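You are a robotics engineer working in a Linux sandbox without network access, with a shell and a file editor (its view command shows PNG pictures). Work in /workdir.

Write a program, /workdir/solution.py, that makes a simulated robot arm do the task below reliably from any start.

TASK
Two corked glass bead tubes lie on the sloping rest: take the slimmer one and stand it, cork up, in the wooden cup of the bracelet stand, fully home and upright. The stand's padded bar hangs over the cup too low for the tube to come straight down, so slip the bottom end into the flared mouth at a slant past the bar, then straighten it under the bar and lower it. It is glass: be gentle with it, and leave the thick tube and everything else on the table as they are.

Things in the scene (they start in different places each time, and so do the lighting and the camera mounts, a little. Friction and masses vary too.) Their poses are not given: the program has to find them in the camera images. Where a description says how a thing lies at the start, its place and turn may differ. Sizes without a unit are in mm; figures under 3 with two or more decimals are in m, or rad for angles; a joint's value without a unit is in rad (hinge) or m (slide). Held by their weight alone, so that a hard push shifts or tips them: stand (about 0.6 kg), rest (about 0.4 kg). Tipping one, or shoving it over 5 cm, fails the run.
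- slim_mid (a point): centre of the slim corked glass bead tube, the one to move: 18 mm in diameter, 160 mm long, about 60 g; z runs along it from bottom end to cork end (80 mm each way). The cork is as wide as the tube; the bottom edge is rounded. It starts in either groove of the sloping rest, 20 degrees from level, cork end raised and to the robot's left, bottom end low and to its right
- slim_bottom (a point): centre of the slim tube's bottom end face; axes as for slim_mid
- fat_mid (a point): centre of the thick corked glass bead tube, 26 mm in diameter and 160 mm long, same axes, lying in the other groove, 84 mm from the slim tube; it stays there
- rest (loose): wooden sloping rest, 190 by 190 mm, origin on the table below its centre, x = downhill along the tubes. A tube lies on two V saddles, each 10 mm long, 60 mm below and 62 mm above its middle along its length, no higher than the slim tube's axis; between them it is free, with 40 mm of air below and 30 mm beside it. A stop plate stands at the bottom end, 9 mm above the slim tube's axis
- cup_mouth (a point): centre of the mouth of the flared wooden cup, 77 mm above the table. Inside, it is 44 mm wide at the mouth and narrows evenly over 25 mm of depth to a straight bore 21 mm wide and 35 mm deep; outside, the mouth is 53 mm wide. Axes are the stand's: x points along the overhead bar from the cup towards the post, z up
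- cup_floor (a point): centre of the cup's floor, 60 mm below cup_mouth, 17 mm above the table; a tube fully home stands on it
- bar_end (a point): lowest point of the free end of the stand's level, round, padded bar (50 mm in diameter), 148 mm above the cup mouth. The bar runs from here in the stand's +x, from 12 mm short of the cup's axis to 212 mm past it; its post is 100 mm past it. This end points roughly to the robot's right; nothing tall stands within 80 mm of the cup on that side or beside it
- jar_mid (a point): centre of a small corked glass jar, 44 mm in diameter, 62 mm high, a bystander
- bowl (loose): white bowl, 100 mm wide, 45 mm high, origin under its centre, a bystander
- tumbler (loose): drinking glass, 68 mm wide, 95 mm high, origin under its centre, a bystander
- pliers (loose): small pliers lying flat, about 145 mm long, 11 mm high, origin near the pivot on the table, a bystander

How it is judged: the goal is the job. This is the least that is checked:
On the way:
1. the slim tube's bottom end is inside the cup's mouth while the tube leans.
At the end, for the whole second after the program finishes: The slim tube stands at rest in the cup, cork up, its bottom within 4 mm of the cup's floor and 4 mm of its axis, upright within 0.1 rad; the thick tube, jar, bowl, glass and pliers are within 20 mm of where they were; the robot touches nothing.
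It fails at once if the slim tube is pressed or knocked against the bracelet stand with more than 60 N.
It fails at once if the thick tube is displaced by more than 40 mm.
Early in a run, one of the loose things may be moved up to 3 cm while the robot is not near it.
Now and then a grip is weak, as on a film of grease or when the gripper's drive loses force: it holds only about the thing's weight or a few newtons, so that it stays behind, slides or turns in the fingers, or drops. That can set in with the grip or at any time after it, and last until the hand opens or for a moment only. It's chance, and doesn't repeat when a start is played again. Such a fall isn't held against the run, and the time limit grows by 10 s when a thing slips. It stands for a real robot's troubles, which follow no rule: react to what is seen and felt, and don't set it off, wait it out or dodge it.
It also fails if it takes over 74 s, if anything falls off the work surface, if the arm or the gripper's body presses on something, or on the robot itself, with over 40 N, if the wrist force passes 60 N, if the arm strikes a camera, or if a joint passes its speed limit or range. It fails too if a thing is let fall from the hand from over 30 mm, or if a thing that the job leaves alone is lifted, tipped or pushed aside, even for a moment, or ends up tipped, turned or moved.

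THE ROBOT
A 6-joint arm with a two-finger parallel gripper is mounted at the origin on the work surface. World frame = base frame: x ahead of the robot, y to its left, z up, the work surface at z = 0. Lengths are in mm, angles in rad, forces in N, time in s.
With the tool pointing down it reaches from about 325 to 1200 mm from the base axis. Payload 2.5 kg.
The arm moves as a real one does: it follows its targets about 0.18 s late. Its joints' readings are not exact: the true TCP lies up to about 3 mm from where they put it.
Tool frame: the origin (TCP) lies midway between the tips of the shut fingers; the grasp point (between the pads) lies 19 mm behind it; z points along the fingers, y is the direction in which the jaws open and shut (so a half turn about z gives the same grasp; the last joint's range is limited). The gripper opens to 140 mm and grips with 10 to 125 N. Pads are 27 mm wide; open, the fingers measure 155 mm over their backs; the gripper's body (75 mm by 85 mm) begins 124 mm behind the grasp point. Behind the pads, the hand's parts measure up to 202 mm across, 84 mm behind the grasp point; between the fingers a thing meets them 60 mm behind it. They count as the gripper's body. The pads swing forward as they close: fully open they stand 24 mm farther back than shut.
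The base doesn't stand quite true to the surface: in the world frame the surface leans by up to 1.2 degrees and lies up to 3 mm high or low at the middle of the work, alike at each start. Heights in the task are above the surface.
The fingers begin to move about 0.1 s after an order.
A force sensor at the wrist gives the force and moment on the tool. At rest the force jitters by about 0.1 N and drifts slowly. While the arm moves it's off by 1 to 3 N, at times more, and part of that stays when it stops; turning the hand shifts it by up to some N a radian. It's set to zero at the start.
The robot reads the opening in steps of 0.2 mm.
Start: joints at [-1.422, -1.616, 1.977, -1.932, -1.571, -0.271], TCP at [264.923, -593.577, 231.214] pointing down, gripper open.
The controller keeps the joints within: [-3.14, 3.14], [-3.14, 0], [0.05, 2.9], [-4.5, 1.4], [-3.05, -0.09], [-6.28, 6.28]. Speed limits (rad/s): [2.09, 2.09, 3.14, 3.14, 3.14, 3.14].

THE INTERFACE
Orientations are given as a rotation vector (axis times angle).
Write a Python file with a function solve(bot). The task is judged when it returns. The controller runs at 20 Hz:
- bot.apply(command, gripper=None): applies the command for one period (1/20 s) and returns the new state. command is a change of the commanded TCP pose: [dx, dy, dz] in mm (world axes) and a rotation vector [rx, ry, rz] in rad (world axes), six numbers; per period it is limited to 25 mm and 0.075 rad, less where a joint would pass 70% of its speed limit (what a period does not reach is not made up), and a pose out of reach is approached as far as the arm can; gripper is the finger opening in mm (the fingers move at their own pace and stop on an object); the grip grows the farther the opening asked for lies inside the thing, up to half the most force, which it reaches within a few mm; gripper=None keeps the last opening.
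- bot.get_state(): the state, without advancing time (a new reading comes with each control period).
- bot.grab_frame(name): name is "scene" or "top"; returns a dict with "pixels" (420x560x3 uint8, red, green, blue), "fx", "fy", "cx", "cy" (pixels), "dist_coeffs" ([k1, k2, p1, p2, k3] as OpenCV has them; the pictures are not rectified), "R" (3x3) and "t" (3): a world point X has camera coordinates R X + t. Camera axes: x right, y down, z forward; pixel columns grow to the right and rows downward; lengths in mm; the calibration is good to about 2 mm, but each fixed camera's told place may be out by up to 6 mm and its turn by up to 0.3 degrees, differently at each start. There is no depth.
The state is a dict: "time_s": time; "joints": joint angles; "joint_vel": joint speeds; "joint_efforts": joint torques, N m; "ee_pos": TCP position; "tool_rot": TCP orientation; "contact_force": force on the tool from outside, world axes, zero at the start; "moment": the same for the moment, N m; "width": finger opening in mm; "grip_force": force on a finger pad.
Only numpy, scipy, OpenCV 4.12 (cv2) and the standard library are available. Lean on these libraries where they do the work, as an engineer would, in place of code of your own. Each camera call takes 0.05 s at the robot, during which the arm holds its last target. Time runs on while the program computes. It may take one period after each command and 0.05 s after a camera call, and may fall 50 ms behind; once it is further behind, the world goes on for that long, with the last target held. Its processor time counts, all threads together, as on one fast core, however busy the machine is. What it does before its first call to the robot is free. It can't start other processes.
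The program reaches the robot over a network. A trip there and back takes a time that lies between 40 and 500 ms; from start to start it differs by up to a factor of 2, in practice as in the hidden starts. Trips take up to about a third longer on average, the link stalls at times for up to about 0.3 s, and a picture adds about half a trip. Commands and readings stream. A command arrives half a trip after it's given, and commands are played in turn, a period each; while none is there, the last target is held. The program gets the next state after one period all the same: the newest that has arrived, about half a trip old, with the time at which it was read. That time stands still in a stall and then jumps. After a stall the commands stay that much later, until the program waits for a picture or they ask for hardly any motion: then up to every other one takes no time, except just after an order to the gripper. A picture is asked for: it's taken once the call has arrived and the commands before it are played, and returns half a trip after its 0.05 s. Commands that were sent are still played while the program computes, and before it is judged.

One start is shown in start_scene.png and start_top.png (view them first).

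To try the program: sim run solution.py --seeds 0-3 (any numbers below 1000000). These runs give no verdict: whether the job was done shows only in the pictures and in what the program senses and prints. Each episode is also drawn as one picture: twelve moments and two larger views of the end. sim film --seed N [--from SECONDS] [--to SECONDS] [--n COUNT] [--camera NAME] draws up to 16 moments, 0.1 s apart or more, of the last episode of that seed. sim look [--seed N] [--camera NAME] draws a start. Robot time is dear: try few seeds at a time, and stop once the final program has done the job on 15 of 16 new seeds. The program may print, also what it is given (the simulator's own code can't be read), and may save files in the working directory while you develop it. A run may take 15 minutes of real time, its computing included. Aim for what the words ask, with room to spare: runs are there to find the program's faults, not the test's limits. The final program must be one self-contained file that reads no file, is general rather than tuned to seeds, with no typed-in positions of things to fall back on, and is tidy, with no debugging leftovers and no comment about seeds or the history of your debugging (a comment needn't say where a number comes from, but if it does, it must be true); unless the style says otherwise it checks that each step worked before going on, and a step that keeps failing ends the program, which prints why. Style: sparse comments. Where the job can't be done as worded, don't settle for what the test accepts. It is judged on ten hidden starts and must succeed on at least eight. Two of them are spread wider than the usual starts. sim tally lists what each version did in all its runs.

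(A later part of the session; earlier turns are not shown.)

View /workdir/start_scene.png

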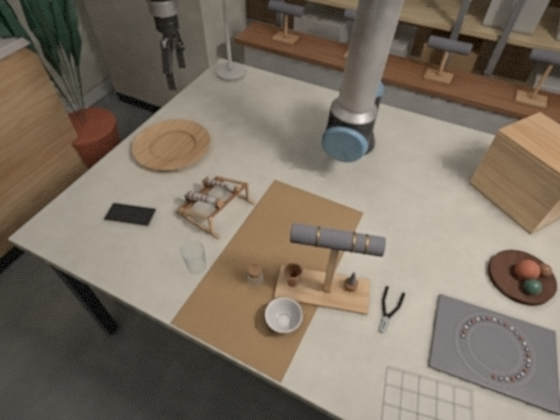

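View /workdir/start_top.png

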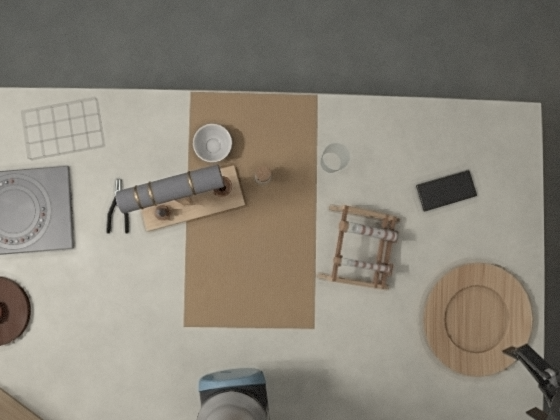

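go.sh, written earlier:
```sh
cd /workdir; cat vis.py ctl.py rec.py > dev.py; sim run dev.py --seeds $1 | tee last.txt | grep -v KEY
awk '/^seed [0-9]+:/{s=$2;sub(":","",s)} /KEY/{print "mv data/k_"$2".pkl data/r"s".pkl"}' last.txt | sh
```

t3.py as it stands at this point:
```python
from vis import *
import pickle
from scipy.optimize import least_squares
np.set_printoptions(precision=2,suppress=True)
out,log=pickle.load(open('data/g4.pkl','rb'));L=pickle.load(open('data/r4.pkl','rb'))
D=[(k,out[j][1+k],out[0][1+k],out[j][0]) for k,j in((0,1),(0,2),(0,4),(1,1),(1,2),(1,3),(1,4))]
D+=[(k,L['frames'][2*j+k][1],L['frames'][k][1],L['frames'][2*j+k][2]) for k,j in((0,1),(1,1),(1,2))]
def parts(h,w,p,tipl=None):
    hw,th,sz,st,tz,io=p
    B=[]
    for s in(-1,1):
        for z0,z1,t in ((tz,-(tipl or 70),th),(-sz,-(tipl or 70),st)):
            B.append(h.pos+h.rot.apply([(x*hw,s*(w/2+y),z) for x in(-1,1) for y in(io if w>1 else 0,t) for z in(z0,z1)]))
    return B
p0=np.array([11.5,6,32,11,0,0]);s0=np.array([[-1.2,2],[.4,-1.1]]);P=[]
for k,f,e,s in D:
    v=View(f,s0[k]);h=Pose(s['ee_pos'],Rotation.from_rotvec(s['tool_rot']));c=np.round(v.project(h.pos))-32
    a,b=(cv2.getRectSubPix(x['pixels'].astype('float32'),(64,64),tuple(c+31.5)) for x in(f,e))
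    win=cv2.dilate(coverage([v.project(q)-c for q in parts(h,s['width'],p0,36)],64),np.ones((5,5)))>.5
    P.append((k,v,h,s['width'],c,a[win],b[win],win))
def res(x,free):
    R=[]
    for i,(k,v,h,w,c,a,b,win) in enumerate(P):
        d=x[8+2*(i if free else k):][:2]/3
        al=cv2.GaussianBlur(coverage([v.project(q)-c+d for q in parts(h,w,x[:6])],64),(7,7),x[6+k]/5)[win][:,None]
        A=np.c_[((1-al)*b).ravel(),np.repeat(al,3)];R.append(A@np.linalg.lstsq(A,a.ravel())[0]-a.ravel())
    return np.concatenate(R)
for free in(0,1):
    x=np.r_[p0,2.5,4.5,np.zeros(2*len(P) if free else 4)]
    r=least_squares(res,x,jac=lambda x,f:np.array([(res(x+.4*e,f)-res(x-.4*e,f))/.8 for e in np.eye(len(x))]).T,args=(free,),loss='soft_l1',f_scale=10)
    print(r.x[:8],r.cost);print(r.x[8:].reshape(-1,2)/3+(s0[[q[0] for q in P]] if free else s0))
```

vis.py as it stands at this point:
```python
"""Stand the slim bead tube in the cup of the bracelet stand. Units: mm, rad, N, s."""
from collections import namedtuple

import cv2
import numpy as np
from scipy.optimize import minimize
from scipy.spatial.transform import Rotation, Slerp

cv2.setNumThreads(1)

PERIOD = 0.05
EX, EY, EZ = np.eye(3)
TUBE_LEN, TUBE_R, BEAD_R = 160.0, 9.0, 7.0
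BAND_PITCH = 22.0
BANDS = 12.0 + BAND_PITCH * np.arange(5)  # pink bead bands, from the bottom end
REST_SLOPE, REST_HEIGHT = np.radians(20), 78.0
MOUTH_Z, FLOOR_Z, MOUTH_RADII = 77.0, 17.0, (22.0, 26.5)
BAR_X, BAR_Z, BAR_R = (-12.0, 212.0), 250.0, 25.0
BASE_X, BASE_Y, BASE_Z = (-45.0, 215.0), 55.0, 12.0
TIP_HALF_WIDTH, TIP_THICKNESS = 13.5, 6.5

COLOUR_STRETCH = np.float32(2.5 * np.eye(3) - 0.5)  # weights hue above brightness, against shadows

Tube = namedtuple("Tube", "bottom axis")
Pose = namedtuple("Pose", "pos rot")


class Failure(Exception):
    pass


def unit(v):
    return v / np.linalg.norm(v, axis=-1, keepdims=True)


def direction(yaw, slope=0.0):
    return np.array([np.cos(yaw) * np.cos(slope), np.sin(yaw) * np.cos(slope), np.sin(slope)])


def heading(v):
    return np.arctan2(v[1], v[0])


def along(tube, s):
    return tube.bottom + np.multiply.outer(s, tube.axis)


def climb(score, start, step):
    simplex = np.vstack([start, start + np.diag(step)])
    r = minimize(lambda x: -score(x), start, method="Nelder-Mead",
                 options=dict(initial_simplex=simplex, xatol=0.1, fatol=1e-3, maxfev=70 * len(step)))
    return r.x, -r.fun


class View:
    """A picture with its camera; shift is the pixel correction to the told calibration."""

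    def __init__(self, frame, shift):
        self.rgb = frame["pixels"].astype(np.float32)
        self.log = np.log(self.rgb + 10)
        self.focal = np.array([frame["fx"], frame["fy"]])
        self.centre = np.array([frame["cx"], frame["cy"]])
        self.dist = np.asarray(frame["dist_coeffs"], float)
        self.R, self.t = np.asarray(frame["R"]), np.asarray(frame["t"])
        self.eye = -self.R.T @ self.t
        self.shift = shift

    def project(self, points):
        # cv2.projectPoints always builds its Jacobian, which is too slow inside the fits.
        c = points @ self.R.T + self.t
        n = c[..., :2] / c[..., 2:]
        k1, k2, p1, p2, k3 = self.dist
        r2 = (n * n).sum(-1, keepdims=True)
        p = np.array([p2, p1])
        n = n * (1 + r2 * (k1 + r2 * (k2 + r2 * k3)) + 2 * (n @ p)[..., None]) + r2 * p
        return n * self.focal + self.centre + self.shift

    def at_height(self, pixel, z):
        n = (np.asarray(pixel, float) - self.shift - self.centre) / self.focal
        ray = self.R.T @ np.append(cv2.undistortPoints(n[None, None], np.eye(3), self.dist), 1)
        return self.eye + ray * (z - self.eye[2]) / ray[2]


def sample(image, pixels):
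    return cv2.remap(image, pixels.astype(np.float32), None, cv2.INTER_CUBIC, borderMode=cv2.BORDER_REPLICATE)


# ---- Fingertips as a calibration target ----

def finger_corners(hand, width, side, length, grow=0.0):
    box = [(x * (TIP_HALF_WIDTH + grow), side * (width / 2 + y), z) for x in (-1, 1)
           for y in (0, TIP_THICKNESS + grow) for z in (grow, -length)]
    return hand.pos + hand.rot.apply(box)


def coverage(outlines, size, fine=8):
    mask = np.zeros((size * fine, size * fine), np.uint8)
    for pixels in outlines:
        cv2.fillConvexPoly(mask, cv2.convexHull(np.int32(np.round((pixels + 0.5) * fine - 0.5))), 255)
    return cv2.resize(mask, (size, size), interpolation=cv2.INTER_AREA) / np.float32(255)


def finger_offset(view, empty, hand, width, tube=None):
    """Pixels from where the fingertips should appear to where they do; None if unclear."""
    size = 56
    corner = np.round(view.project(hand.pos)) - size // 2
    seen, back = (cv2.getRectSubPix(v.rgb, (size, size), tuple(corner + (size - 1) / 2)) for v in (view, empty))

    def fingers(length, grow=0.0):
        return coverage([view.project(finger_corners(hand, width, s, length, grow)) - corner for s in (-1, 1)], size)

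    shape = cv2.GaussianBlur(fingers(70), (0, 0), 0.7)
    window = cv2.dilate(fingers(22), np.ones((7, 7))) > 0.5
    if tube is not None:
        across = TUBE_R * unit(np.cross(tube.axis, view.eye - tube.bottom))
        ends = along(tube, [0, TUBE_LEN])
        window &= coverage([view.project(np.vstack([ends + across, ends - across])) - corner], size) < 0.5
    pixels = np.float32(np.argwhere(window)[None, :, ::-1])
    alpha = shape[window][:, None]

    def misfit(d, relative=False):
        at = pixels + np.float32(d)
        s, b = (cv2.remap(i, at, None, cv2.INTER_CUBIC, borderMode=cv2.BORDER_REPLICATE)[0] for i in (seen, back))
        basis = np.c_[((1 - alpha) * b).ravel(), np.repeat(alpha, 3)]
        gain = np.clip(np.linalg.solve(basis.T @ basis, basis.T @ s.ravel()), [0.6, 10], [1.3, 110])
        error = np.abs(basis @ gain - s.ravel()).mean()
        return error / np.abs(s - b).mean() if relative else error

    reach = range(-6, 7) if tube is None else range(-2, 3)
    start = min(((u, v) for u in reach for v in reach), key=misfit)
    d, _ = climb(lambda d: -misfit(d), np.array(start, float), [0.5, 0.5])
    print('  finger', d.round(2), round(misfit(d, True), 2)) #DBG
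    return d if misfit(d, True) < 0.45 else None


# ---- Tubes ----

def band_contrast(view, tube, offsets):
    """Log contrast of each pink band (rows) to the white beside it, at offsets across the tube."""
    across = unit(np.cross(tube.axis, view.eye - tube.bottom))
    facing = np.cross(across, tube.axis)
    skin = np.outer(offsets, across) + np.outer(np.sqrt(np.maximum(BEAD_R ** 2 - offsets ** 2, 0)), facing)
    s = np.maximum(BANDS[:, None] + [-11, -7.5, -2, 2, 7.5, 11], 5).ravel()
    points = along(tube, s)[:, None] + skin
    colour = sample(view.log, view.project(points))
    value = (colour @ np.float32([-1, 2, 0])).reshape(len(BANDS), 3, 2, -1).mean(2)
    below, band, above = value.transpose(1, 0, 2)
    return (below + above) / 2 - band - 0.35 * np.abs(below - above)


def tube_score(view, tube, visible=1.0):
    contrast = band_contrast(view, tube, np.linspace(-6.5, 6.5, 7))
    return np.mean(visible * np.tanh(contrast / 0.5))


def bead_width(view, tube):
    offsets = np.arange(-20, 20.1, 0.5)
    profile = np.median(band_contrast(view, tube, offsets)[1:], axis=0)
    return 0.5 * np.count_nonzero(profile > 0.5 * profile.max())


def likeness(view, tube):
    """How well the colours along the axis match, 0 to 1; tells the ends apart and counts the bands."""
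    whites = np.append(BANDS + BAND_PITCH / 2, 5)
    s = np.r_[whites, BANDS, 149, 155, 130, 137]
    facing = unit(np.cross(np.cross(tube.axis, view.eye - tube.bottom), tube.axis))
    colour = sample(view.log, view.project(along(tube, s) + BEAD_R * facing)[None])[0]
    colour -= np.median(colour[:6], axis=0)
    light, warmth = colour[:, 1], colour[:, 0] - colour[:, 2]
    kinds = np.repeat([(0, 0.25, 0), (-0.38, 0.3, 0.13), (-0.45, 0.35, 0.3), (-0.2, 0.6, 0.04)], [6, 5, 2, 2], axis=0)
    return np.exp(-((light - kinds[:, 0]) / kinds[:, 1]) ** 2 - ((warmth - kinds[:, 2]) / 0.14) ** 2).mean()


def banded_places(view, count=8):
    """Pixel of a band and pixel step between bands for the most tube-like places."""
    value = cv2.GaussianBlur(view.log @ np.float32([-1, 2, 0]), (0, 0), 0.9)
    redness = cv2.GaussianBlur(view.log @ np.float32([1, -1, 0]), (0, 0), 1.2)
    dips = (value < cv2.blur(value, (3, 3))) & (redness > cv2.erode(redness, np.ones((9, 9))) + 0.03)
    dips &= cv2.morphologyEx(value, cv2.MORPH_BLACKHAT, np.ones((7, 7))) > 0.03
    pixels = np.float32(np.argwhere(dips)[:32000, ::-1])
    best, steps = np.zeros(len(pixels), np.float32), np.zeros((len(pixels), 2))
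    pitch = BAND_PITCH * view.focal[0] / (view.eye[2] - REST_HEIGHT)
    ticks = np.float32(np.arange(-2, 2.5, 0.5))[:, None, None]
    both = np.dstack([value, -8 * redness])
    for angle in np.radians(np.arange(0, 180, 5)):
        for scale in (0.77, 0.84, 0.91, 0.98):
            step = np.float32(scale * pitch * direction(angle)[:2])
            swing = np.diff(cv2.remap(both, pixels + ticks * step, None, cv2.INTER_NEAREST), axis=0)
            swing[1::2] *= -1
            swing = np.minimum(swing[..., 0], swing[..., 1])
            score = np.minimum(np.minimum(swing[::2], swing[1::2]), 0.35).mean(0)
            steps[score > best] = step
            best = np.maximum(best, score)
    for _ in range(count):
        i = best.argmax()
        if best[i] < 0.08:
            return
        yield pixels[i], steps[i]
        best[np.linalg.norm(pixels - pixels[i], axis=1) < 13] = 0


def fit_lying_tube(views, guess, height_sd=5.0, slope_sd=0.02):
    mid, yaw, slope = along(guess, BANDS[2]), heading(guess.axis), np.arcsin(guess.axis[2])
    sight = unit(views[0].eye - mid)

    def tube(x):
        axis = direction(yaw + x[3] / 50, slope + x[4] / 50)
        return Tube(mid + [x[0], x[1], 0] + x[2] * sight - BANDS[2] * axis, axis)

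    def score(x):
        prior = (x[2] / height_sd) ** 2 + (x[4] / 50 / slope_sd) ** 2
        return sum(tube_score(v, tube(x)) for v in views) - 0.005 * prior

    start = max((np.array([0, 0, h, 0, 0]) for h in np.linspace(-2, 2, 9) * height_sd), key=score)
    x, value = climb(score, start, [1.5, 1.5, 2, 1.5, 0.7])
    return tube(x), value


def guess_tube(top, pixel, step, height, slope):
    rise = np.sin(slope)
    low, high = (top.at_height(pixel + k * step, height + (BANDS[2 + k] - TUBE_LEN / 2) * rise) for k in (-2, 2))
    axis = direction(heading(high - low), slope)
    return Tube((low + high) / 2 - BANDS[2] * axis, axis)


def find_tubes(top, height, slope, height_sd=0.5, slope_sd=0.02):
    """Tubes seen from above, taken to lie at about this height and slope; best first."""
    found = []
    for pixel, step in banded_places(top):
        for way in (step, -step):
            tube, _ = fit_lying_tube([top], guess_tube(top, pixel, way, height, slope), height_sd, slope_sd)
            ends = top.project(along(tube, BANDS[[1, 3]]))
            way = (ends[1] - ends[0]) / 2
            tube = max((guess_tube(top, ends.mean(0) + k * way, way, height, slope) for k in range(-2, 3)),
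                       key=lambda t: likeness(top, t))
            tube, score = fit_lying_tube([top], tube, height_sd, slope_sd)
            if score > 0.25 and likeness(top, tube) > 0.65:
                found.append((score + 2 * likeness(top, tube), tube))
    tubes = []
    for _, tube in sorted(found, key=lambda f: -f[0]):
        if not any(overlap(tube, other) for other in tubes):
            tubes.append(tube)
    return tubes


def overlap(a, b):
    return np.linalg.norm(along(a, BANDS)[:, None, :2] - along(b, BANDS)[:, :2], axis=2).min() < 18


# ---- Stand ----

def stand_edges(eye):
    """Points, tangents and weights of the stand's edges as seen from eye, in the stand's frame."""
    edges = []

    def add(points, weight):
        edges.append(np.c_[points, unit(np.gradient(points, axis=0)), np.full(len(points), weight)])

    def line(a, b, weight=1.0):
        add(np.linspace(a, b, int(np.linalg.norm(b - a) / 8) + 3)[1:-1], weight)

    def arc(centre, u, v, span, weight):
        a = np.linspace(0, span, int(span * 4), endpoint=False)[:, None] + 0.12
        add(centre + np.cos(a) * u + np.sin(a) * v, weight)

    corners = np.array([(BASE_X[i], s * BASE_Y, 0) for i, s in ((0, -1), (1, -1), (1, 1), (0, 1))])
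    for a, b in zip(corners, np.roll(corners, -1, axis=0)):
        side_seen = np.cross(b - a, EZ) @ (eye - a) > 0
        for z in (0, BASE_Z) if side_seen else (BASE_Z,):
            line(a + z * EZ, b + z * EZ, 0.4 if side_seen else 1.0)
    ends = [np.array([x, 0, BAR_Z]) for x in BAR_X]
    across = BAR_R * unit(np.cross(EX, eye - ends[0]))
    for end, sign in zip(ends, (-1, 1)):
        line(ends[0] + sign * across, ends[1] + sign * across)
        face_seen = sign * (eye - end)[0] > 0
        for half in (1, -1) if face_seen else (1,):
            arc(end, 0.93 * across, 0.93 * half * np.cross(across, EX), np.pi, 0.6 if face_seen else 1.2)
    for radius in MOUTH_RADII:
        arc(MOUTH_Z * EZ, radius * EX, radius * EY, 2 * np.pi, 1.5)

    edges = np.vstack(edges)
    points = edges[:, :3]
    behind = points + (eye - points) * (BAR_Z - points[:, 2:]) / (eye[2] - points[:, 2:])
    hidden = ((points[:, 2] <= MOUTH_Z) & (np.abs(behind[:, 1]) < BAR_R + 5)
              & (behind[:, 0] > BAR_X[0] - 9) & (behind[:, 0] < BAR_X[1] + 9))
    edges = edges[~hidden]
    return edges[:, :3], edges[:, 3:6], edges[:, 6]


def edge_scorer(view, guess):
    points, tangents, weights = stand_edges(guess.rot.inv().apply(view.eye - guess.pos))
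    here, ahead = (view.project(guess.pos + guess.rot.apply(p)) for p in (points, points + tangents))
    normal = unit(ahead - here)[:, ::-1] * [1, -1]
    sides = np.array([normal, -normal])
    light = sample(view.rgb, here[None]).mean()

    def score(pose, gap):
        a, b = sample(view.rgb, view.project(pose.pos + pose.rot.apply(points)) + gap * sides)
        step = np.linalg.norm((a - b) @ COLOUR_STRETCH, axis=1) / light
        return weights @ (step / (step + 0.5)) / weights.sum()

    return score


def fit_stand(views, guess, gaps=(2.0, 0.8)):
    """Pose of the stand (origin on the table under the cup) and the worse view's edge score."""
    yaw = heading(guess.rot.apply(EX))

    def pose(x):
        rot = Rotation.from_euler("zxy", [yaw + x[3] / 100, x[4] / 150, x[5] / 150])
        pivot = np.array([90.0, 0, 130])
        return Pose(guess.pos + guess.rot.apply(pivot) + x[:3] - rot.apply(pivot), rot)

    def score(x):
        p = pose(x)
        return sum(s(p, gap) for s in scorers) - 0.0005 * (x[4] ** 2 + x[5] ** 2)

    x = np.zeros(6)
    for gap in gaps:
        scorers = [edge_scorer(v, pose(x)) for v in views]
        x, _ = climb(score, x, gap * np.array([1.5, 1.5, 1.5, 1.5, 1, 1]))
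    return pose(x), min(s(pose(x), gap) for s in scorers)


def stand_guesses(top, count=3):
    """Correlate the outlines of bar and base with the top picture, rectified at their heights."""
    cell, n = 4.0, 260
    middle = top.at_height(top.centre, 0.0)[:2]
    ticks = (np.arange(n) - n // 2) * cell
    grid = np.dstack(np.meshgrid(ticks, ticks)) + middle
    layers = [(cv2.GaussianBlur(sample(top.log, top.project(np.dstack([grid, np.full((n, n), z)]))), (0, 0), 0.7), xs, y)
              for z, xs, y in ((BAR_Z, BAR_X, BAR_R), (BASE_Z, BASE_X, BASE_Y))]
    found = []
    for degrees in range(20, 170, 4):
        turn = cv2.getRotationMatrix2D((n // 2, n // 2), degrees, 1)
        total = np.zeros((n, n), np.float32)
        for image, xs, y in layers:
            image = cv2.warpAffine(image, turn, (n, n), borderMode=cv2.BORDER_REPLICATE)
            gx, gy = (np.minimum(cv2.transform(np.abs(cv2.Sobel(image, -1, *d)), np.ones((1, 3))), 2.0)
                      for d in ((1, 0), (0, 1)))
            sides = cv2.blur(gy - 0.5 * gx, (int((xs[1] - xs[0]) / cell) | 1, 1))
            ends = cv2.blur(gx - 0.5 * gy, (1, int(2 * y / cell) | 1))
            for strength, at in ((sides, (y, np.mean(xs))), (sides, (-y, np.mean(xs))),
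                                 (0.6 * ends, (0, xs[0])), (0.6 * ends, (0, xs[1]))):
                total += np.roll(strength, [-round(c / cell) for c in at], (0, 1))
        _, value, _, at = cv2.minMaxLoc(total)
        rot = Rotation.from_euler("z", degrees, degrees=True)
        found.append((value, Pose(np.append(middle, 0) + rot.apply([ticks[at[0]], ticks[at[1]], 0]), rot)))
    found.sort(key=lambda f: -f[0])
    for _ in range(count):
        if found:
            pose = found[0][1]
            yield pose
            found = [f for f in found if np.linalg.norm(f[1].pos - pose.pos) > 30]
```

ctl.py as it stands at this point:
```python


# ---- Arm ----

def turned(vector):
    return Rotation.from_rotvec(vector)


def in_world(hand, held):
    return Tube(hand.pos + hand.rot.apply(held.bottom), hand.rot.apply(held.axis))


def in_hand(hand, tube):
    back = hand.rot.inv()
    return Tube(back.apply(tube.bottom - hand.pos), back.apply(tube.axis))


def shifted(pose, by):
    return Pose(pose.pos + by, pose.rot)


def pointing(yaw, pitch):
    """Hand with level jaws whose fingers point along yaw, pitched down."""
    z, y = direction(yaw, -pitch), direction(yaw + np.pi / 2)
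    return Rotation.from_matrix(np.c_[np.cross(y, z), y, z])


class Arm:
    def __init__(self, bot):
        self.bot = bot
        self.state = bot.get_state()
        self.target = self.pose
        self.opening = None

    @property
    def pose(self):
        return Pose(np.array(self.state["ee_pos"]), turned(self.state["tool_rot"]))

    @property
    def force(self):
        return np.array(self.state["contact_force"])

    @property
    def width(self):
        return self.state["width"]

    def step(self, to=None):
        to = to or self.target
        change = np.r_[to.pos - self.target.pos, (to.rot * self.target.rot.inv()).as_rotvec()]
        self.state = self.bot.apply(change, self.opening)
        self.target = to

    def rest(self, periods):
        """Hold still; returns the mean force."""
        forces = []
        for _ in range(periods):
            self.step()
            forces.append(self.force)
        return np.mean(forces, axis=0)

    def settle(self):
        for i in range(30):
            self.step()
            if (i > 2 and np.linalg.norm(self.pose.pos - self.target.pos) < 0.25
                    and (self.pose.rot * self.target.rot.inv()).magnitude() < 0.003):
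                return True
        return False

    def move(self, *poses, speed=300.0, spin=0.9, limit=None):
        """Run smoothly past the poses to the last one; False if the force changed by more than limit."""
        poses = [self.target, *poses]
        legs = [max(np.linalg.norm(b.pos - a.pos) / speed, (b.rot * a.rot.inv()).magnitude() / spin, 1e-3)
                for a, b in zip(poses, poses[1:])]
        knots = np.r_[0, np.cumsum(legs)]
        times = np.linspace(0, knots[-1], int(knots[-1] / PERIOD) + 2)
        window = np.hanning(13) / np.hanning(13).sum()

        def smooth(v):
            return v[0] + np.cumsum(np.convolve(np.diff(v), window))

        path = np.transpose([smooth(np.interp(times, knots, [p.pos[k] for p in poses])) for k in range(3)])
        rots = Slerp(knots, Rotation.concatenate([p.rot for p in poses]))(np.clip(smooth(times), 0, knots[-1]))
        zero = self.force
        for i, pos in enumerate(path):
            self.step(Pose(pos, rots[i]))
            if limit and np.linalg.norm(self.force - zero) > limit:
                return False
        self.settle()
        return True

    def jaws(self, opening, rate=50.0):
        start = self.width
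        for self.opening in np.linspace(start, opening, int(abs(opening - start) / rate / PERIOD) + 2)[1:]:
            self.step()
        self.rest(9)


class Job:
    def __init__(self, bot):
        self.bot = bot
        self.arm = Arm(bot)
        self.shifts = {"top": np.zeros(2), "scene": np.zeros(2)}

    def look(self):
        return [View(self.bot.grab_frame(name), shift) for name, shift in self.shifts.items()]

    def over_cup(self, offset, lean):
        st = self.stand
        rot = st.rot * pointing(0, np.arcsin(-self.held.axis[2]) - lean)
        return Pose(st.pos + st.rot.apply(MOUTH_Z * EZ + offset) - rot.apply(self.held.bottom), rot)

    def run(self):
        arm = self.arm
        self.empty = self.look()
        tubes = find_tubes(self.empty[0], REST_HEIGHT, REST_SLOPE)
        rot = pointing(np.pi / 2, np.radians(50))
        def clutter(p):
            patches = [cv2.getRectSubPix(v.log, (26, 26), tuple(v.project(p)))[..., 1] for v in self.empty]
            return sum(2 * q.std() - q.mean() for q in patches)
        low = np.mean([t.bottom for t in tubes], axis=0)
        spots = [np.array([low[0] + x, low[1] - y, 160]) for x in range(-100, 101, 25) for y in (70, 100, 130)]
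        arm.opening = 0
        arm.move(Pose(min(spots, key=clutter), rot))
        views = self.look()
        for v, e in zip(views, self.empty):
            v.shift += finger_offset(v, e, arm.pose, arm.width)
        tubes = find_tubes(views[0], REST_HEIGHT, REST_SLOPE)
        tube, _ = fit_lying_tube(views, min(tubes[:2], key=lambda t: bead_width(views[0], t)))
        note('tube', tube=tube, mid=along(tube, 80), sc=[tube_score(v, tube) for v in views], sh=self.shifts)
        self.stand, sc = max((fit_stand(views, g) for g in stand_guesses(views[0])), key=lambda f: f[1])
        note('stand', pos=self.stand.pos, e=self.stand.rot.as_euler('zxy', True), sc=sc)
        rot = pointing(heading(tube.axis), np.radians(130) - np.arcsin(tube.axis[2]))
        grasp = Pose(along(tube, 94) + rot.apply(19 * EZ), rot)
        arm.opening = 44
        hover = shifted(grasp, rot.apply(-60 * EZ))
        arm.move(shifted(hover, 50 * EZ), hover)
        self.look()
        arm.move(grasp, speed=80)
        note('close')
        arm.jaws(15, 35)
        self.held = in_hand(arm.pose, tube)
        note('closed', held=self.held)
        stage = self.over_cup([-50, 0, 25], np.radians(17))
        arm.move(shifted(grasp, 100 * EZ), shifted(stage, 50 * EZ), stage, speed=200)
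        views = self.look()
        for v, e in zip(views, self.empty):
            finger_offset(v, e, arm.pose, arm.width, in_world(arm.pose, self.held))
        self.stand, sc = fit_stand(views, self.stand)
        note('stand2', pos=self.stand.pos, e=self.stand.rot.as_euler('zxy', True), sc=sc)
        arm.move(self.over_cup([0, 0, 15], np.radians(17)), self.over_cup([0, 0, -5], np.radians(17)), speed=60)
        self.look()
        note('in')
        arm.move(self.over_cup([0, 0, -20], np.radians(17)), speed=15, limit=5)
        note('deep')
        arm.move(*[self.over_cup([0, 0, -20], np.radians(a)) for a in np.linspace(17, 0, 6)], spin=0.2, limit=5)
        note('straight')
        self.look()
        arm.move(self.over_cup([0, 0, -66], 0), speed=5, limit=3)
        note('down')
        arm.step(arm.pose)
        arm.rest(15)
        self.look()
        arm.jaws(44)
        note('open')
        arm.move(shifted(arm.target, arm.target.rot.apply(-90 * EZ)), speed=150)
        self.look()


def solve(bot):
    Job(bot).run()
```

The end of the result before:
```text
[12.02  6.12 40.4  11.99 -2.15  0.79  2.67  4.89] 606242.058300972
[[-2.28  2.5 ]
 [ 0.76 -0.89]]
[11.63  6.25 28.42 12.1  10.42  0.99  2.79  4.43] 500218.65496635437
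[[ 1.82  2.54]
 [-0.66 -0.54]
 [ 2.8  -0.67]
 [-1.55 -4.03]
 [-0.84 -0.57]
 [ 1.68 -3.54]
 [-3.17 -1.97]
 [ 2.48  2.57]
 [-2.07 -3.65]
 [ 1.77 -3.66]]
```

```bash
cd /workdir; export OMP_NUM_THREADS=1; sed -i 's/hw,th,sz,st,tz,io=p/hw,th,sz,st,tz,io=p;tz=0/; s/11.5,6,32,11,0,0/11.5,6,40,12,0,0/; s/p0,36)/p0,42)/' t3.py; python3 t3.py
```

```text
[11.87  6.19 38.95 11.9  55.07  0.34  2.86  5.49] 741238.5869979858
[[-1.82  2.47]
 [ 0.65 -1.06]]
[11.51  6.24 38.17 11.99  1.18  0.8   2.78  4.73] 649065.5811667442
[[-1.68  2.49]
 [-1.4   2.68]
 [-0.98  1.49]
 [ 0.4  -1.39]
 [ 0.51 -0.24]
 [ 1.02 -1.92]
 [ 0.39 -1.16]
 [-1.59  2.67]
 [ 0.26 -1.23]
 [ 1.   -1.83]]
```

```bash
cd /workdir; cat > ed.py <<'E'
class F:
    def __init__(s,p): s.p=p;s.s=open(p).read()
    def rep(s,a,b):
        assert a in s.s,a
        s.s=s.s.replace(a,b);s.w()
    def cut(s,a,b,new):
        i=s.s.index(a);j=s.s.index(b,i) if b else len(s.s);s.s=s.s[:i]+new+s.s[j:];s.w()
    def w(s): open(s.p,'w').write(s.s)
E
python3 - <<'E'
from ed import F
f=F('vis.py')
f.rep("TIP_HALF_WIDTH, TIP_THICKNESS = 13.5, 6.5\n","""FINGER_HALF_WIDTH = 11.5
FINGER_STEPS = ((0.0, 6.3), (38.5, 12.0))  # distance behind the tip, thickness from there on

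GRIP_AT = 94.0  # from the bottom end: near the middle, yet the fingers clear the cup's rim
GRIP_ANGLE = np.radians(50)  # between the fingers and the tube's lower half
OPEN, GRIP = 44.0, 15.8
LEAN = np.radians(17)
CUP_DEPTH = MOUTH_Z - FLOOR_Z
""")
f.rep("REST_HEIGHT = np.radians(20), 78.0","REST_HEIGHT = np.radians(20), 80.0")
f.cut("def along","def climb",'''def along(tube, s):
    if np.ndim(s) == 0:
        return tube.bottom + s * tube.axis
    return tube.bottom[..., None, :] + np.asarray(s)[:, None] * tube.axis[..., None, :]


def turned(vector):
    return Rotation.from_rotvec(vector)


def in_world(hand, held):
    return Tube(hand.pos + hand.rot.apply(held.bottom), hand.rot.apply(held.axis))


def in_hand(hand, tube):
    back = hand.rot.inv()
    return Tube(back.apply(tube.bottom - hand.pos), back.apply(tube.axis))


def shifted(pose, by):
    return Pose(pose.pos + by, pose.rot)


''')
f.cut("def finger_corners","def coverage",'''def finger_boxes(hand, width, length):
    for side in (-1, 1):
        for start, thickness in FINGER_STEPS:
            yield hand.pos + hand.rot.apply([(x * FINGER_HALF_WIDTH, side * (width / 2 + y), -z) for x in (-1, 1)
                                             for y in (0, thickness) for z in (start, length)])


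''')
f.cut("def finger_offset","# ---- Tubes",'''def finger_offset(view, empty, hand, width, reach, tube=None):
    """Pixels from where the fingertips should appear to where they do; None if unclear."""
    size = 72
    corner = np.round(view.project(hand.pos)) - size // 2
    seen, back = (cv2.getRectSubPix(v.rgb, (size, size), tuple(corner + (size - 1) / 2)) for v in (view, empty))
    shape, tips = (coverage([view.project(box) - corner for box in finger_boxes(hand, width, length)], size)
                   for length in (70, 42))
    shape = cv2.GaussianBlur(shape, (0, 0), 0.7)
    tips = cv2.dilate(tips, np.ones((5, 5)))
    if tube is not None:
        across = (TUBE_R + 3) * unit(np.cross(tube.axis, view.eye - tube.bottom))
        ends = along(tube, [0, TUBE_LEN])
        tips -= coverage([view.project(np.vstack([ends + across, ends - across])) - corner], size)
    window = np.argwhere(tips > 0.5)[:, ::-1]

    def misfit(d, whole):
        pixels = np.clip(window + whole, 0, size - 1)
        s, b = (image[pixels[:, 1], pixels[:, 0]] for image in (seen, back))
        alpha = sample(shape, (pixels - d)[None]).T
        basis = np.c_[((1 - alpha) * b).ravel(), np.repeat(alpha, 3)]
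        gain = np.clip(np.linalg.lstsq(basis, s.ravel(), rcond=None)[0], [0.6, 10], [1.3, 110])
        return np.abs(basis @ gain - s.ravel()).mean() / np.abs(s - b).mean()

    steps = range(-reach, reach + 1)
    whole = np.array(min(((u, v) for u in steps for v in steps), key=lambda d: misfit(d, d)))
    d, value = climb(lambda d: -misfit(d, whole), whole.astype(float), [0.5, 0.5])
    print('  finger', d.round(2), round(-value, 2)) #DBG
    return d if -value < 0.5 else None


''')
f.cut("def tube_score","def bead_width",'''def in_sight(view, points, hand):
    """Which points between the fingers the nearer finger does not hide."""
    if hand is None:
        return np.ones(points.shape[:-1], bool)
    p, eye = ((x - hand.pos) @ hand.rot.as_matrix() for x in (points, view.eye))
    clear = True
    for y in (TUBE_R, TUBE_R + 7):
        q = p + (eye - p) * (np.sign(eye[1]) * y - p[..., 1:2]) / (eye[1] - p[..., 1:2])
        clear = clear & ((np.abs(q[..., 0]) > FINGER_HALF_WIDTH + 4) | (q[..., 2] > 4))
    return clear


def tube_score(view, tube, hand=None):
    contrast = band_contrast(view, tube, np.linspace(-6.5, 6.5, 7))
    return np.tanh(contrast / 0.5).mean(1) @ in_sight(view, along(tube, BANDS), hand) / len(BANDS)


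''')
f.cut("def likeness","def banded_places",'''def likeness(view, tube, hand=None):
    """How well the colours along one or many tubes match, 0 to 1; tells the ends apart and counts the bands."""
    s = np.r_[5, BANDS + BAND_PITCH / 2, BANDS, 149, 155, 130, 137]
    # Log brightness, its spread and log red/blue of white beads, pink beads, cork and bare glass.
    kinds = np.repeat([(0, 0.25, 0), (-0.38, 0.3, 0.13), (-0.45, 0.35, 0.3), (-0.2, 0.6, 0.04)], [6, 5, 2, 2], axis=0)
    facing = unit(np.cross(np.cross(tube.axis, view.eye - tube.bottom), tube.axis))
    points = (along(tube, s) + BEAD_R * facing[..., None, :]).reshape(-1, len(s), 3)
    colour, seen = sample(view.log, view.project(points)), in_sight(view, points, hand)
    white = seen[:, :6, None] + 1e-6
    colour -= (colour[:, :6] * white).sum(1, keepdims=True) / white.sum(1, keepdims=True)
    light, warmth = colour[..., 1], colour[..., 0] - colour[..., 2]
    match = np.exp(-((light - kinds[:, 0]) / kinds[:, 1]) ** 2 - ((warmth - kinds[:, 2]) / 0.14) ** 2)
    return np.where(seen, match, 0.6).mean(1).squeeze()


''')
f.rep("# ---- Stand ----",'''def fit_held_tube(views, hand, held):
    """The tube in the hand's frame, wherever it has slid or turned between the pads, and its likeness."""
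    pivot = along(held, GRIP_AT) * [1, 0, 1]
    angle = np.arctan2(held.axis[0], held.axis[2])

    def tube(x):
        slide, aside, turn = np.moveaxis(x[..., None], -2, 0)
        axis = np.sin(angle + turn / 60) * EX + np.cos(angle + turn / 60) * EZ
        return in_world(hand, Tube(pivot + aside * np.cross(EY, axis) + (slide - GRIP_AT) * axis, axis))

    def alike(x):
        return np.mean([likeness(v, tube(x), hand) for v in views], axis=0)

    grid = np.mgrid[-69:40:3, -21:22:3.5, -56:57:4].reshape(3, -1).T
    values = alike(grid)
    fits = []
    for _ in range(4):
        start = grid[values.argmax()]
        values[np.abs(grid - start).max(1) < 10] = 0
        x, value = climb(lambda x: sum(tube_score(v, tube(x), hand) for v in views), start, [1.5, 1.5, 1.5])
        fits.append((value + 3 * alike(x), x))
    x = max(fits, key=lambda f: f[0])[1]
    print('  held', x.round(1), [round(float(f[0]), 2) for f in fits], [likeness(v, tube(x), hand).round(2).item() for v in views], [tube_score(v, tube(x), hand).round(2).item() for v in views]) #DBG
    return in_hand(hand, tube(x)), alike(x)


# ---- Stand ----''')
f.rep('''class Failure(Exception):
    pass
''','''class Failure(Exception):
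    """The job cannot go on."""


class Lost(Exception):
    """The tube is not in the hand and has to be looked for again."""
''')

c=F('ctl.py')
c.cut("def turned","def pointing","")
c.rep("        self.opening = None\n","        self.opening = None\n        self.holding = False\n        self.empty_for = 0\n")
c.rep("        self.target = to\n","""        self.target = to
        empty = self.holding and self.state["grip_force"] < 0.3 and self.width < GRIP + 0.6
        self.empty_for = self.empty_for + 1 if empty else 0
        if self.empty_for > 3:
            raise Lost("the tube slipped out of the fingers")
""")
c.cut("    def settle","    def move",'''    def settle(self):
        for i in range(30):
            self.step()
            off = np.linalg.norm(self.pose.pos - self.target.pos)
            off += 100 * (self.pose.rot * self.target.rot.inv()).magnitude()
            if i > 2 and off < 0.6:
                break
        if off > 3:
            self.target = self.pose
        return off <= 3

    def relax(self):
        """Take the target back to where the hand is, so that it stops pressing."""
        start, goal = self.target, self.pose
        turn = (goal.rot * start.rot.inv()).as_rotvec()
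        count = int(max(np.linalg.norm(goal.pos - start.pos) / 12, np.linalg.norm(turn) / 0.04)) + 1
        for k in np.linspace(0, 1, count + 1)[1:]:
            self.step(Pose(start.pos + k * (goal.pos - start.pos), turned(k * turn) * start.rot))
        self.rest(10)

''')
c.cut("        zero = self.force\n","    def jaws",'''        zero, pressed = self.rest(3) if limit else 0, 0
        for i, pos in enumerate(path):
            self.step(Pose(pos, rots[i]))
            pressed = 0.6 * pressed + 0.4 * (self.force - zero)
            if limit and np.linalg.norm(pressed) > limit:
                self.relax()
                return False
        if self.settle():
            return True
        if tries <= 1:
            raise Failure("the arm does not reach its target")
        return self.move(poses[-1], speed=speed / 2, spin=spin / 2, limit=limit or 8, tries=tries - 1)

''')
c.rep("spin=0.9, limit=None)","spin=0.9, limit=None, tries=2)")
c.cut("class Job",None,'''# ---- The job ----

def plainest(spots, views):
    """The spot with the lightest, most even background, against which fingers and tube show well."""
    def clutter(p):
        patches = [cv2.getRectSubPix(v.log, (26, 26), tuple(v.project(p)))[..., 1] for v in views]
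        return sum(4 * q.std() - q.mean() for q in patches)
    return min(spots, key=clutter)


def backed(pose, distance):
    return shifted(pose, pose.rot.apply(-distance * EZ))


class Job:
    def __init__(self, bot):
        self.bot = bot
        self.arm = Arm(bot)
        self.rest_shifts, self.stand_shifts = np.zeros((2, 2)), np.zeros((2, 2))
        self.lookout = self.backdrop = self.stand = self.held = None

    def look(self, shifts):
        return [View(self.bot.grab_frame(name), shift) for name, shift in zip(("top", "scene"), shifts)]

    def calibrate(self):
        """Show the shut fingertips to both cameras beside the rest, and correct the cameras by them."""
        arm = self.arm
        views = self.look(self.rest_shifts)
        tubes = find_tubes(views[0], REST_HEIGHT, REST_SLOPE)
        if not tubes:
            raise Failure("no bead tube is in sight")
        low = np.mean([t.bottom for t in tubes[:2]], axis=0)
        spots = [np.array([max(low[0] + x, 420), low[1] - y, 160])
                 for x in range(-100, 101, 25) for y in (70, 100, 130)]
        arm.opening = 0
        for _ in range(3):
            empty = views
            self.lookout = Pose(plainest(spots, empty), pointing(np.pi / 2, np.radians(50)))
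            arm.move(self.lookout)
            views = self.look(self.rest_shifts)
            offsets = [finger_offset(v, e, arm.pose, arm.width, 7) for v, e in zip(views, empty)]
            if all(d is not None for d in offsets):
                self.rest_shifts += offsets
                self.stand_shifts += offsets
                return views
            spots = [p for p in spots if abs(p[0] - self.lookout.pos[0]) > 40] or spots
        raise Failure("the fingertips cannot be made out in the pictures")

    def find_stand(self, views):
        guesses = [*stand_guesses(views[0]), *([self.stand] if self.stand else [])]
        rough, _ = max((fit_stand(views, g) for g in guesses), key=lambda f: f[1])
        stand, score = fit_stand(views, rough, gaps=(1.2, 0.8))
        note('stand', pos=stand.pos, e=stand.rot.as_euler('zxy', True), sc=score) #DBG
        if score < 0.22:
            raise Failure("the bracelet stand cannot be made out")
        self.stand = stand

    def table_height(self, point):
        up = self.stand.rot.apply(EZ)
        return self.stand.pos[2] - up[:2] @ (point - self.stand.pos)[:2] / up[2]

    def find_slim(self, views):
        top = views[0]
        tubes = find_tubes(top, REST_HEIGHT, REST_SLOPE)
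        tube = min(tubes[:2], key=lambda t: bead_width(top, t))
        mid = along(tube, TUBE_LEN / 2)
        guess = Tube(tube.bottom - mid + top.at_height(top.project(mid), REST_HEIGHT + self.table_height(mid)), tube.axis)
        tube, _ = fit_lying_tube(views, guess, 1.5)
        note('tube', tube=tube, prior=along(guess, 80)[2], mid=along(tube, 80), sc=[tube_score(v, tube) for v in views], sh=self.rest_shifts.ravel()) #DBG
        return tube

    def pick(self, tube):
        arm = self.arm
        rot = pointing(heading(tube.axis), np.pi - GRIP_ANGLE - np.arcsin(tube.axis[2]))
        grasp = Pose(along(tube, GRIP_AT) + rot.apply(19 * EZ), rot)
        arm.opening = OPEN
        arm.move(shifted(backed(grasp, 60), 50 * EZ), backed(grasp, 60))
        if not arm.move(grasp, speed=70, limit=4):
            raise Lost("the fingers met something on the way to the tube")
        note('close') #DBG
        self.grip()
        self.held = in_hand(arm.pose, tube)
        note('closed', held=self.held) #DBG
        return [shifted(grasp, 105 * EZ)]

    def grip(self):
        arm = self.arm
        for _ in range(3):
            arm.jaws(GRIP, 35)
            for _ in range(10):
                if arm.state["grip_force"] > 8:
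                    break
                arm.step()
            if arm.width > 2 * TUBE_R + 4 and arm.state["grip_force"] > 8:
                raise Lost("the fingers closed on something too thick")
            if arm.state["grip_force"] > 8:
                arm.holding = True
                return
            arm.jaws(30)
        raise Lost("the fingers got no firm grip")

    def inspect(self, via):
        """Show the held tube broadside to both cameras near the stand; measure it, the fingers and the stand."""
        arm = self.arm
        spots = [self.stand.pos + self.stand.rot.apply([x, y, 190]) for x in (-115, -140) for y in (-50, -25, 0, 25, 50)]
        for _ in range(2):
            spot = plainest(spots, self.backdrop)
            rot = self.stand.rot * pointing(0, np.radians(28)) * turned(np.radians(-75) * EZ)
            arm.move(*via, Pose(spot, rot), speed=220, spin=1.0)
            views = self.look(self.stand_shifts)
            held, score = fit_held_tube(views, arm.pose, self.held)
            if score > 0.6:
                for v, e in zip(views, self.backdrop):
                    offset = finger_offset(v, e, arm.pose, 2 * TUBE_R, 2, in_world(arm.pose, held))
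                    v.shift += 0 if offset is None else offset
                self.held, _ = fit_held_tube(views, arm.pose, self.held)
                note('inspected', held=self.held, sh=self.stand_shifts.ravel()) #DBG
                self.find_stand(views)
                return
            via, spots = [], [p for p in spots if np.linalg.norm(p - spot) > 45]
        raise Failure("the tube cannot be made out in the hand")

    def over_cup(self, depth, lean, aside=0.0):
        """Hand pose that puts the tube's bottom this deep in the cup, its cork leaning away from the post."""
        rot = self.stand.rot * pointing(0, np.arctan2(-self.held.axis[2], -self.held.axis[0]) - lean)
        bottom = [min(depth + 8, 0) * np.tan(lean), 0, MOUTH_Z - depth]
        return Pose(self.stand.pos + self.stand.rot.apply(bottom) + aside - rot.apply(self.held.bottom), rot)

    def feel(self, start, end, seconds, zero, slack=0.5):
        """Go from one (depth, lean) to another, giving way to side forces; returns the depth if stopped short."""
        arm = self.arm
        start, end = np.array(start), np.array(end)
        force, done, origin, read_at = np.zeros(3), 0.0, self.stand.pos, [None] * 2
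        for _ in range(int((seconds + 5) / PERIOD)):
            stalled = arm.state["time_s"] == read_at[-2]
            read_at.append(arm.state["time_s"])
            force = 0.6 * force + 0.4 * (arm.force - zero)
            side = np.linalg.norm(force[:2])
            if force[2] > 2 + side or side > 6 or force[2] < -3 or np.linalg.norm(self.stand.pos - origin) > 12:
                break
            if not stalled:
                give = np.clip((side - slack) / 0.6, 0, 1)
                self.stand = shifted(self.stand, 3.5 * PERIOD * give * force * [1, 1, 0] / max(side, slack))
                done = min(done + (1 - 0.9 * give) * PERIOD / seconds, 1)
            arm.step(self.over_cup(*start + done * (end - start)))
            if done == 1:
                note('felt', end=end, gave=self.stand.rot.inv().apply(self.stand.pos - origin), f=force) #DBG
                return None
        arm.relax()
        depth = MOUTH_Z - in_hand(self.stand, in_world(arm.pose, self.held)).bottom[2]
        note('stopped', depth=depth, gave=self.stand.pos - origin, f=force) #DBG
        return depth

    def insert(self):
        arm = self.arm
        arm.move(self.over_cup(-40, LEAN), speed=150, spin=1.0, limit=6)
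        self.look(self.stand_shifts)
        arm.move(self.over_cup(0, LEAN), speed=40, limit=3)
        self.look(self.stand_shifts)
        zero = arm.rest(5)
        self.feel((0, LEAN), (23, LEAN), 2.5, zero)
        self.feel((23, LEAN), (20, 0), 2.0, zero, 1.0)
        arm.rest(8)
        zero = arm.rest(5)
        if self.feel((20, 0), (CUP_DEPTH - 5, 0), 5.0, zero) is None:
            self.feel((CUP_DEPTH - 5, 0), (CUP_DEPTH + 6, 0), 4.0, zero)
        self.look(self.stand_shifts)
        arm.holding = False
        arm.jaws(OPEN)
        arm.move(backed(arm.target, 90), speed=150)
        self.look(self.stand_shifts)

    def run(self):
        self.backdrop = views = self.calibrate()
        self.find_stand(views)
        self.inspect(self.pick(self.find_slim(views)))
        self.insert()


def solve(bot):
    Job(bot).run()
''')
E
bash go.sh 0-4
```

```text
seed 0: ran (41.87 s, 2.35 s of it while the program computed)
  peaks (forces smoothed over 0.04 s; joint_speed as a share of its limit): {'wrist_N': 17.13, 'joint_speed': 0.3}
  printed:
      finger [-0.97 -1.95] 0.14
      finger [ 1.3  -2.19] 0.12
    4.1 stand pos=[525.34 209.02   6.48] e=[123.48   0.89   0.1 ] sc=0.28
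    4.1 tube tube=.. prior=81.8 mid=[596.22 -85.01  79.51] sc=[0.66 0.47] sh=[-0.97 -1.95  1.3  -2.19]
    10.2 close
    11.5 closed held=..
      held [-1.2 -0.9  1. ] [3.14, 2.59, 2.24, 2.34] [0.82, 0.84] [0.33000001311302185, 0.3199999928474426]
      finger [ 0.21 -0.16] 0.28
      finger [-1.2  -0.08] 0.46
      held [-2.6 -0.1  0.9] [3.12, 2.61, 2.62, 2.26] [0.82, 0.84] [0.3400000035762787, 0.28999999165534973]
    14.8 inspected held=.. sh=[-0.76 -2.11  0.1  -2.27]
    14.8 stand pos=[529.54 194.92  -0.23] e=[123.85   0.48  -0.35] sc=0.4
    24.9 felt end=[23.   0.3] gave=[0. 0. 0.] f=[-0.41 -0.1  -0.  ]
    26.9 felt end=[20  0] gave=[0. 0. 0.] f=[-0.33 -0.28 -0.38]
    33.4 felt end=[55.  0.] gave=[-2.07 -0.18  0.01] f=[0.08 0.02 0.42]
    36.6 stopped depth=60.93 gave=[-0.01 -0.01  0.  ] f=[-0.64 -0.49  4.07]
seed 1: ran (42.27 s, 2.06 s of it while the program computed)
  peaks (forces smoothed over 0.04 s; joint_speed as a share of its limit): {'wrist_N': 9.81, 'joint_speed': 0.32}
  printed:
      finger [-5.45  1.71] 0.11
      finger [-3.19 -1.74] 0.16
    2.9 stand pos=[651.13 218.65 -32.16] e=[124.1    0.77  -0.61] sc=0.4
    2.9 tube tube=.. prior=38.48 mid=[ 477.92 -356.81   38.87] sc=[ 0.51 -0.1 ] sh=[-5.45  1.71 -3.19 -1.74]
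    8.7 close
    10.0 closed held=..
      held [ 14.8 -37.2  -8.8] [1.45, 1.76, 2.09, 1.58] [0.56, 0.55] [0.20000000298023224, 0.23000000417232513]
      held [-31.7 -31.8  -2.4] [2.27, 2.1, 2.1, 1.94] [0.62, 0.66] [0.07999999821186066, 0.25999999046325684]
      finger [1.75 0.12] 0.18
      finger [2.78 3.76] 0.25
      held [-19.  -32.2  -1.8] [2.47, 2.76, 1.52, 2.58] [0.72, 0.72] [0.28999999165534973, 0.3100000023841858]
    16.2 inspected held=.. sh=[-3.7   1.83 -0.42  2.01]
    16.2 stand pos=[667.35 207.47   0.89] e=[124.39   0.5   -0.42] sc=0.42
    25.6 felt end=[23.   0.3] gave=[-0.05  0.02  0.  ] f=[ 0.15  0.02 -0.06]
    27.6 felt end=[20  0] gave=[0. 0. 0.] f=[ 0.31 -0.2   0.31]
    33.4 felt end=[55.  0.] gave=[0. 0. 0.] f=[-0.29 -0.2   0.32]
    34.6 stopped depth=30.41 gave=[-0.06 -0.03  0.  ] f=[-0.67 -0.49  3.47]
seed 2: ran (40.17 s, 2.44 s of it while the program computed)
  peaks (forces smoothed over 0.04 s; joint_speed as a share of its limit): {'wrist_N': 10.43, 'joint_speed': 0.39}
  printed:
      finger [-0.74 -2.9 ] 0.12
      finger [2.42 1.46] 0.15
    3.9 stand pos=[638.89 167.51   1.46] e=[94.92  0.33 -0.42] sc=0.37
    3.9 tube tube=.. prior=79.58 mid=[ 621.99 -136.55   79.71] sc=[0.64 0.21] sh=[-0.74 -2.9   2.42  1.46]
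    9.5 close
    10.8 closed held=..
      held [ 1.2 -2.1 -1.7] [3.11, 3.17, 2.25, 1.81] [0.85, 0.79] [0.3400000035762787, 0.3700000047683716]
      finger [0.34 0.41] 0.38
      finger [-0.96 -0.11] 0.61
      held [ 0.5 -1.1 -0.5] [3.12, 3.11, 2.29, 1.84] [0.83, 0.81] [0.3100000023841858, 0.3499999940395355]
    14.3 inspected held=.. sh=[-0.4  -2.49  2.42  1.46]
    14.3 stand pos=[639.78 168.03   2.56] e=[94.79  0.43 -0.52] sc=0.36
    23.7 felt end=[23.   0.3] gave=[0. 0. 0.] f=[-0.03  0.07  0.19]
    25.8 felt end=[20  0] gave=[0. 0. 0.] f=[-0.14 -0.14  0.19]
    31.9 felt end=[55.  0.] gave=[-1.07 -0.82 -0.  ] f=[0.02 0.38 0.14]
    35.3 stopped depth=61.54 gave=[0. 0. 0.] f=[-0.6   0.17  3.22]
seed 3: ran (11.97 s, 1.27 s of it while the program computed)
  peaks (forces smoothed over 0.04 s; joint_speed as a share of its limit): {'wrist_N': 2.89, 'joint_speed': 0.3}
  printed:
      finger [ 1.07 -0.26] 0.13
      finger [-0.42  0.7 ] 0.15
    2.9 stand pos=[568.49 160.46  -1.62] e=[111.27   0.73  -0.76] sc=0.35
    2.9 tube tube=.. prior=72.87 mid=[ 602.97 -311.06   74.51] sc=[0.53 0.17] sh=[ 1.07 -0.26 -0.42  0.7 ]
    8.3 close
    9.6 closed held=..
    Traceback (most recent call last):
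      File "/workdir/dev.py", line 727, in solve
        try: _solve(_Rec(bot))
             ~~~~~~^^^^^^^^^^^
      File "/workdir/dev.py", line 707, in solve
        Job(bot).run()
        ~~~~~~~~~~~~^^
      File "/workdir/dev.py", line 702, in run
        self.inspect(self.pick(self.find_slim(views)))
        ~~~~~~~~~~~~^^^^^^^^^^^^^^^^^^^^^^^^^^^^^^^^^^
      File "/workdir/dev.py", line 635, in inspect
        arm.move(*via, Pose(spot, rot), speed=220, spin=1.0)
        ~~~~~~~~^^^^^^^^^^^^^^^^^^^^^^^^^^^^^^^^^^^^^^^^^^^^
      File "/workdir/dev.py", line 509, in move
        self.step(Pose(pos, rots[i]))
        ~~~~~~~~~^^^^^^^^^^^^^^^^^^^^
      File "/workdir/dev.py", line 463, in step
        raise Lost("the tube slipped out of the fingers")
    program.Lost: the tube slipped out of the fingers
    
seed 4: ran (40.33 s, 2.6 s of it while the program computed)
  peaks (forces smoothed over 0.04 s; joint_speed as a share of its limit): {'wrist_N': 9.61, 'joint_speed': 0.31}
  printed:
      finger [-1.58  2.52] 0.13
      finger [ 0.16 -1.04] 0.16
    3.0 stand pos=[687.56 198.87   4.35] e=[118.73   0.71  -0.99] sc=0.4
    3.0 tube tube=.. prior=74.65 mid=[ 468.9  -279.62   74.76] sc=[0.55 0.14] sh=[-1.58  2.52  0.16 -1.04]
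    8.6 close
    9.8 closed held=..
      held [ 2.4 17.9 16.2] [1.77, 1.88, 2.03, 1.88] [0.67, 0.5] [0.029999999329447746, 0.23999999463558197]
      held [ 2.5 -1.7  2.3] [2.59, 1.61, 1.84, 1.84] [0.77, 0.68] [0.2199999988079071, 0.20000000298023224]
      finger [ 2.07 -0.94] 0.44
      finger [-0.02 -0.42] 0.22
      held [ 0.1 -1.1  0.1] [2.96, 3.0, 2.35, 1.79] [0.82, 0.81] [0.3100000023841858, 0.25]
    15.4 inspected held=.. sh=[ 0.49  1.58  0.14 -1.46]
    15.4 stand pos=[702.87 193.96   2.25] e=[118.51   1.1   -0.64] sc=0.41
    24.7 felt end=[23.   0.3] gave=[0. 0. 0.] f=[-0.02  0.1  -0.21]
    26.7 felt end=[20  0] gave=[0. 0. 0.] f=[-0.02 -0.24 -0.23]
    32.5 felt end=[55.  0.] gave=[-0.35  0.07  0.01] f=[ 0.2  -0.31 -0.26]
    35.4 stopped depth=60.02 gave=[ 0.02 -0.03  0.  ] f=[-0.22 -0.51  2.75]
seed 0 drawn, picture: /workdir/pics/film_15_0.png
seed 1 drawn, picture: /workdir/pics/film_15_1.png
seed 2 drawn, picture: /workdir/pics/film_15_2.png
seed 3 drawn, picture: /workdir/pics/film_15_3.png
seed 4 drawn, picture: /workdir/pics/film_15_4.png
5 run
```

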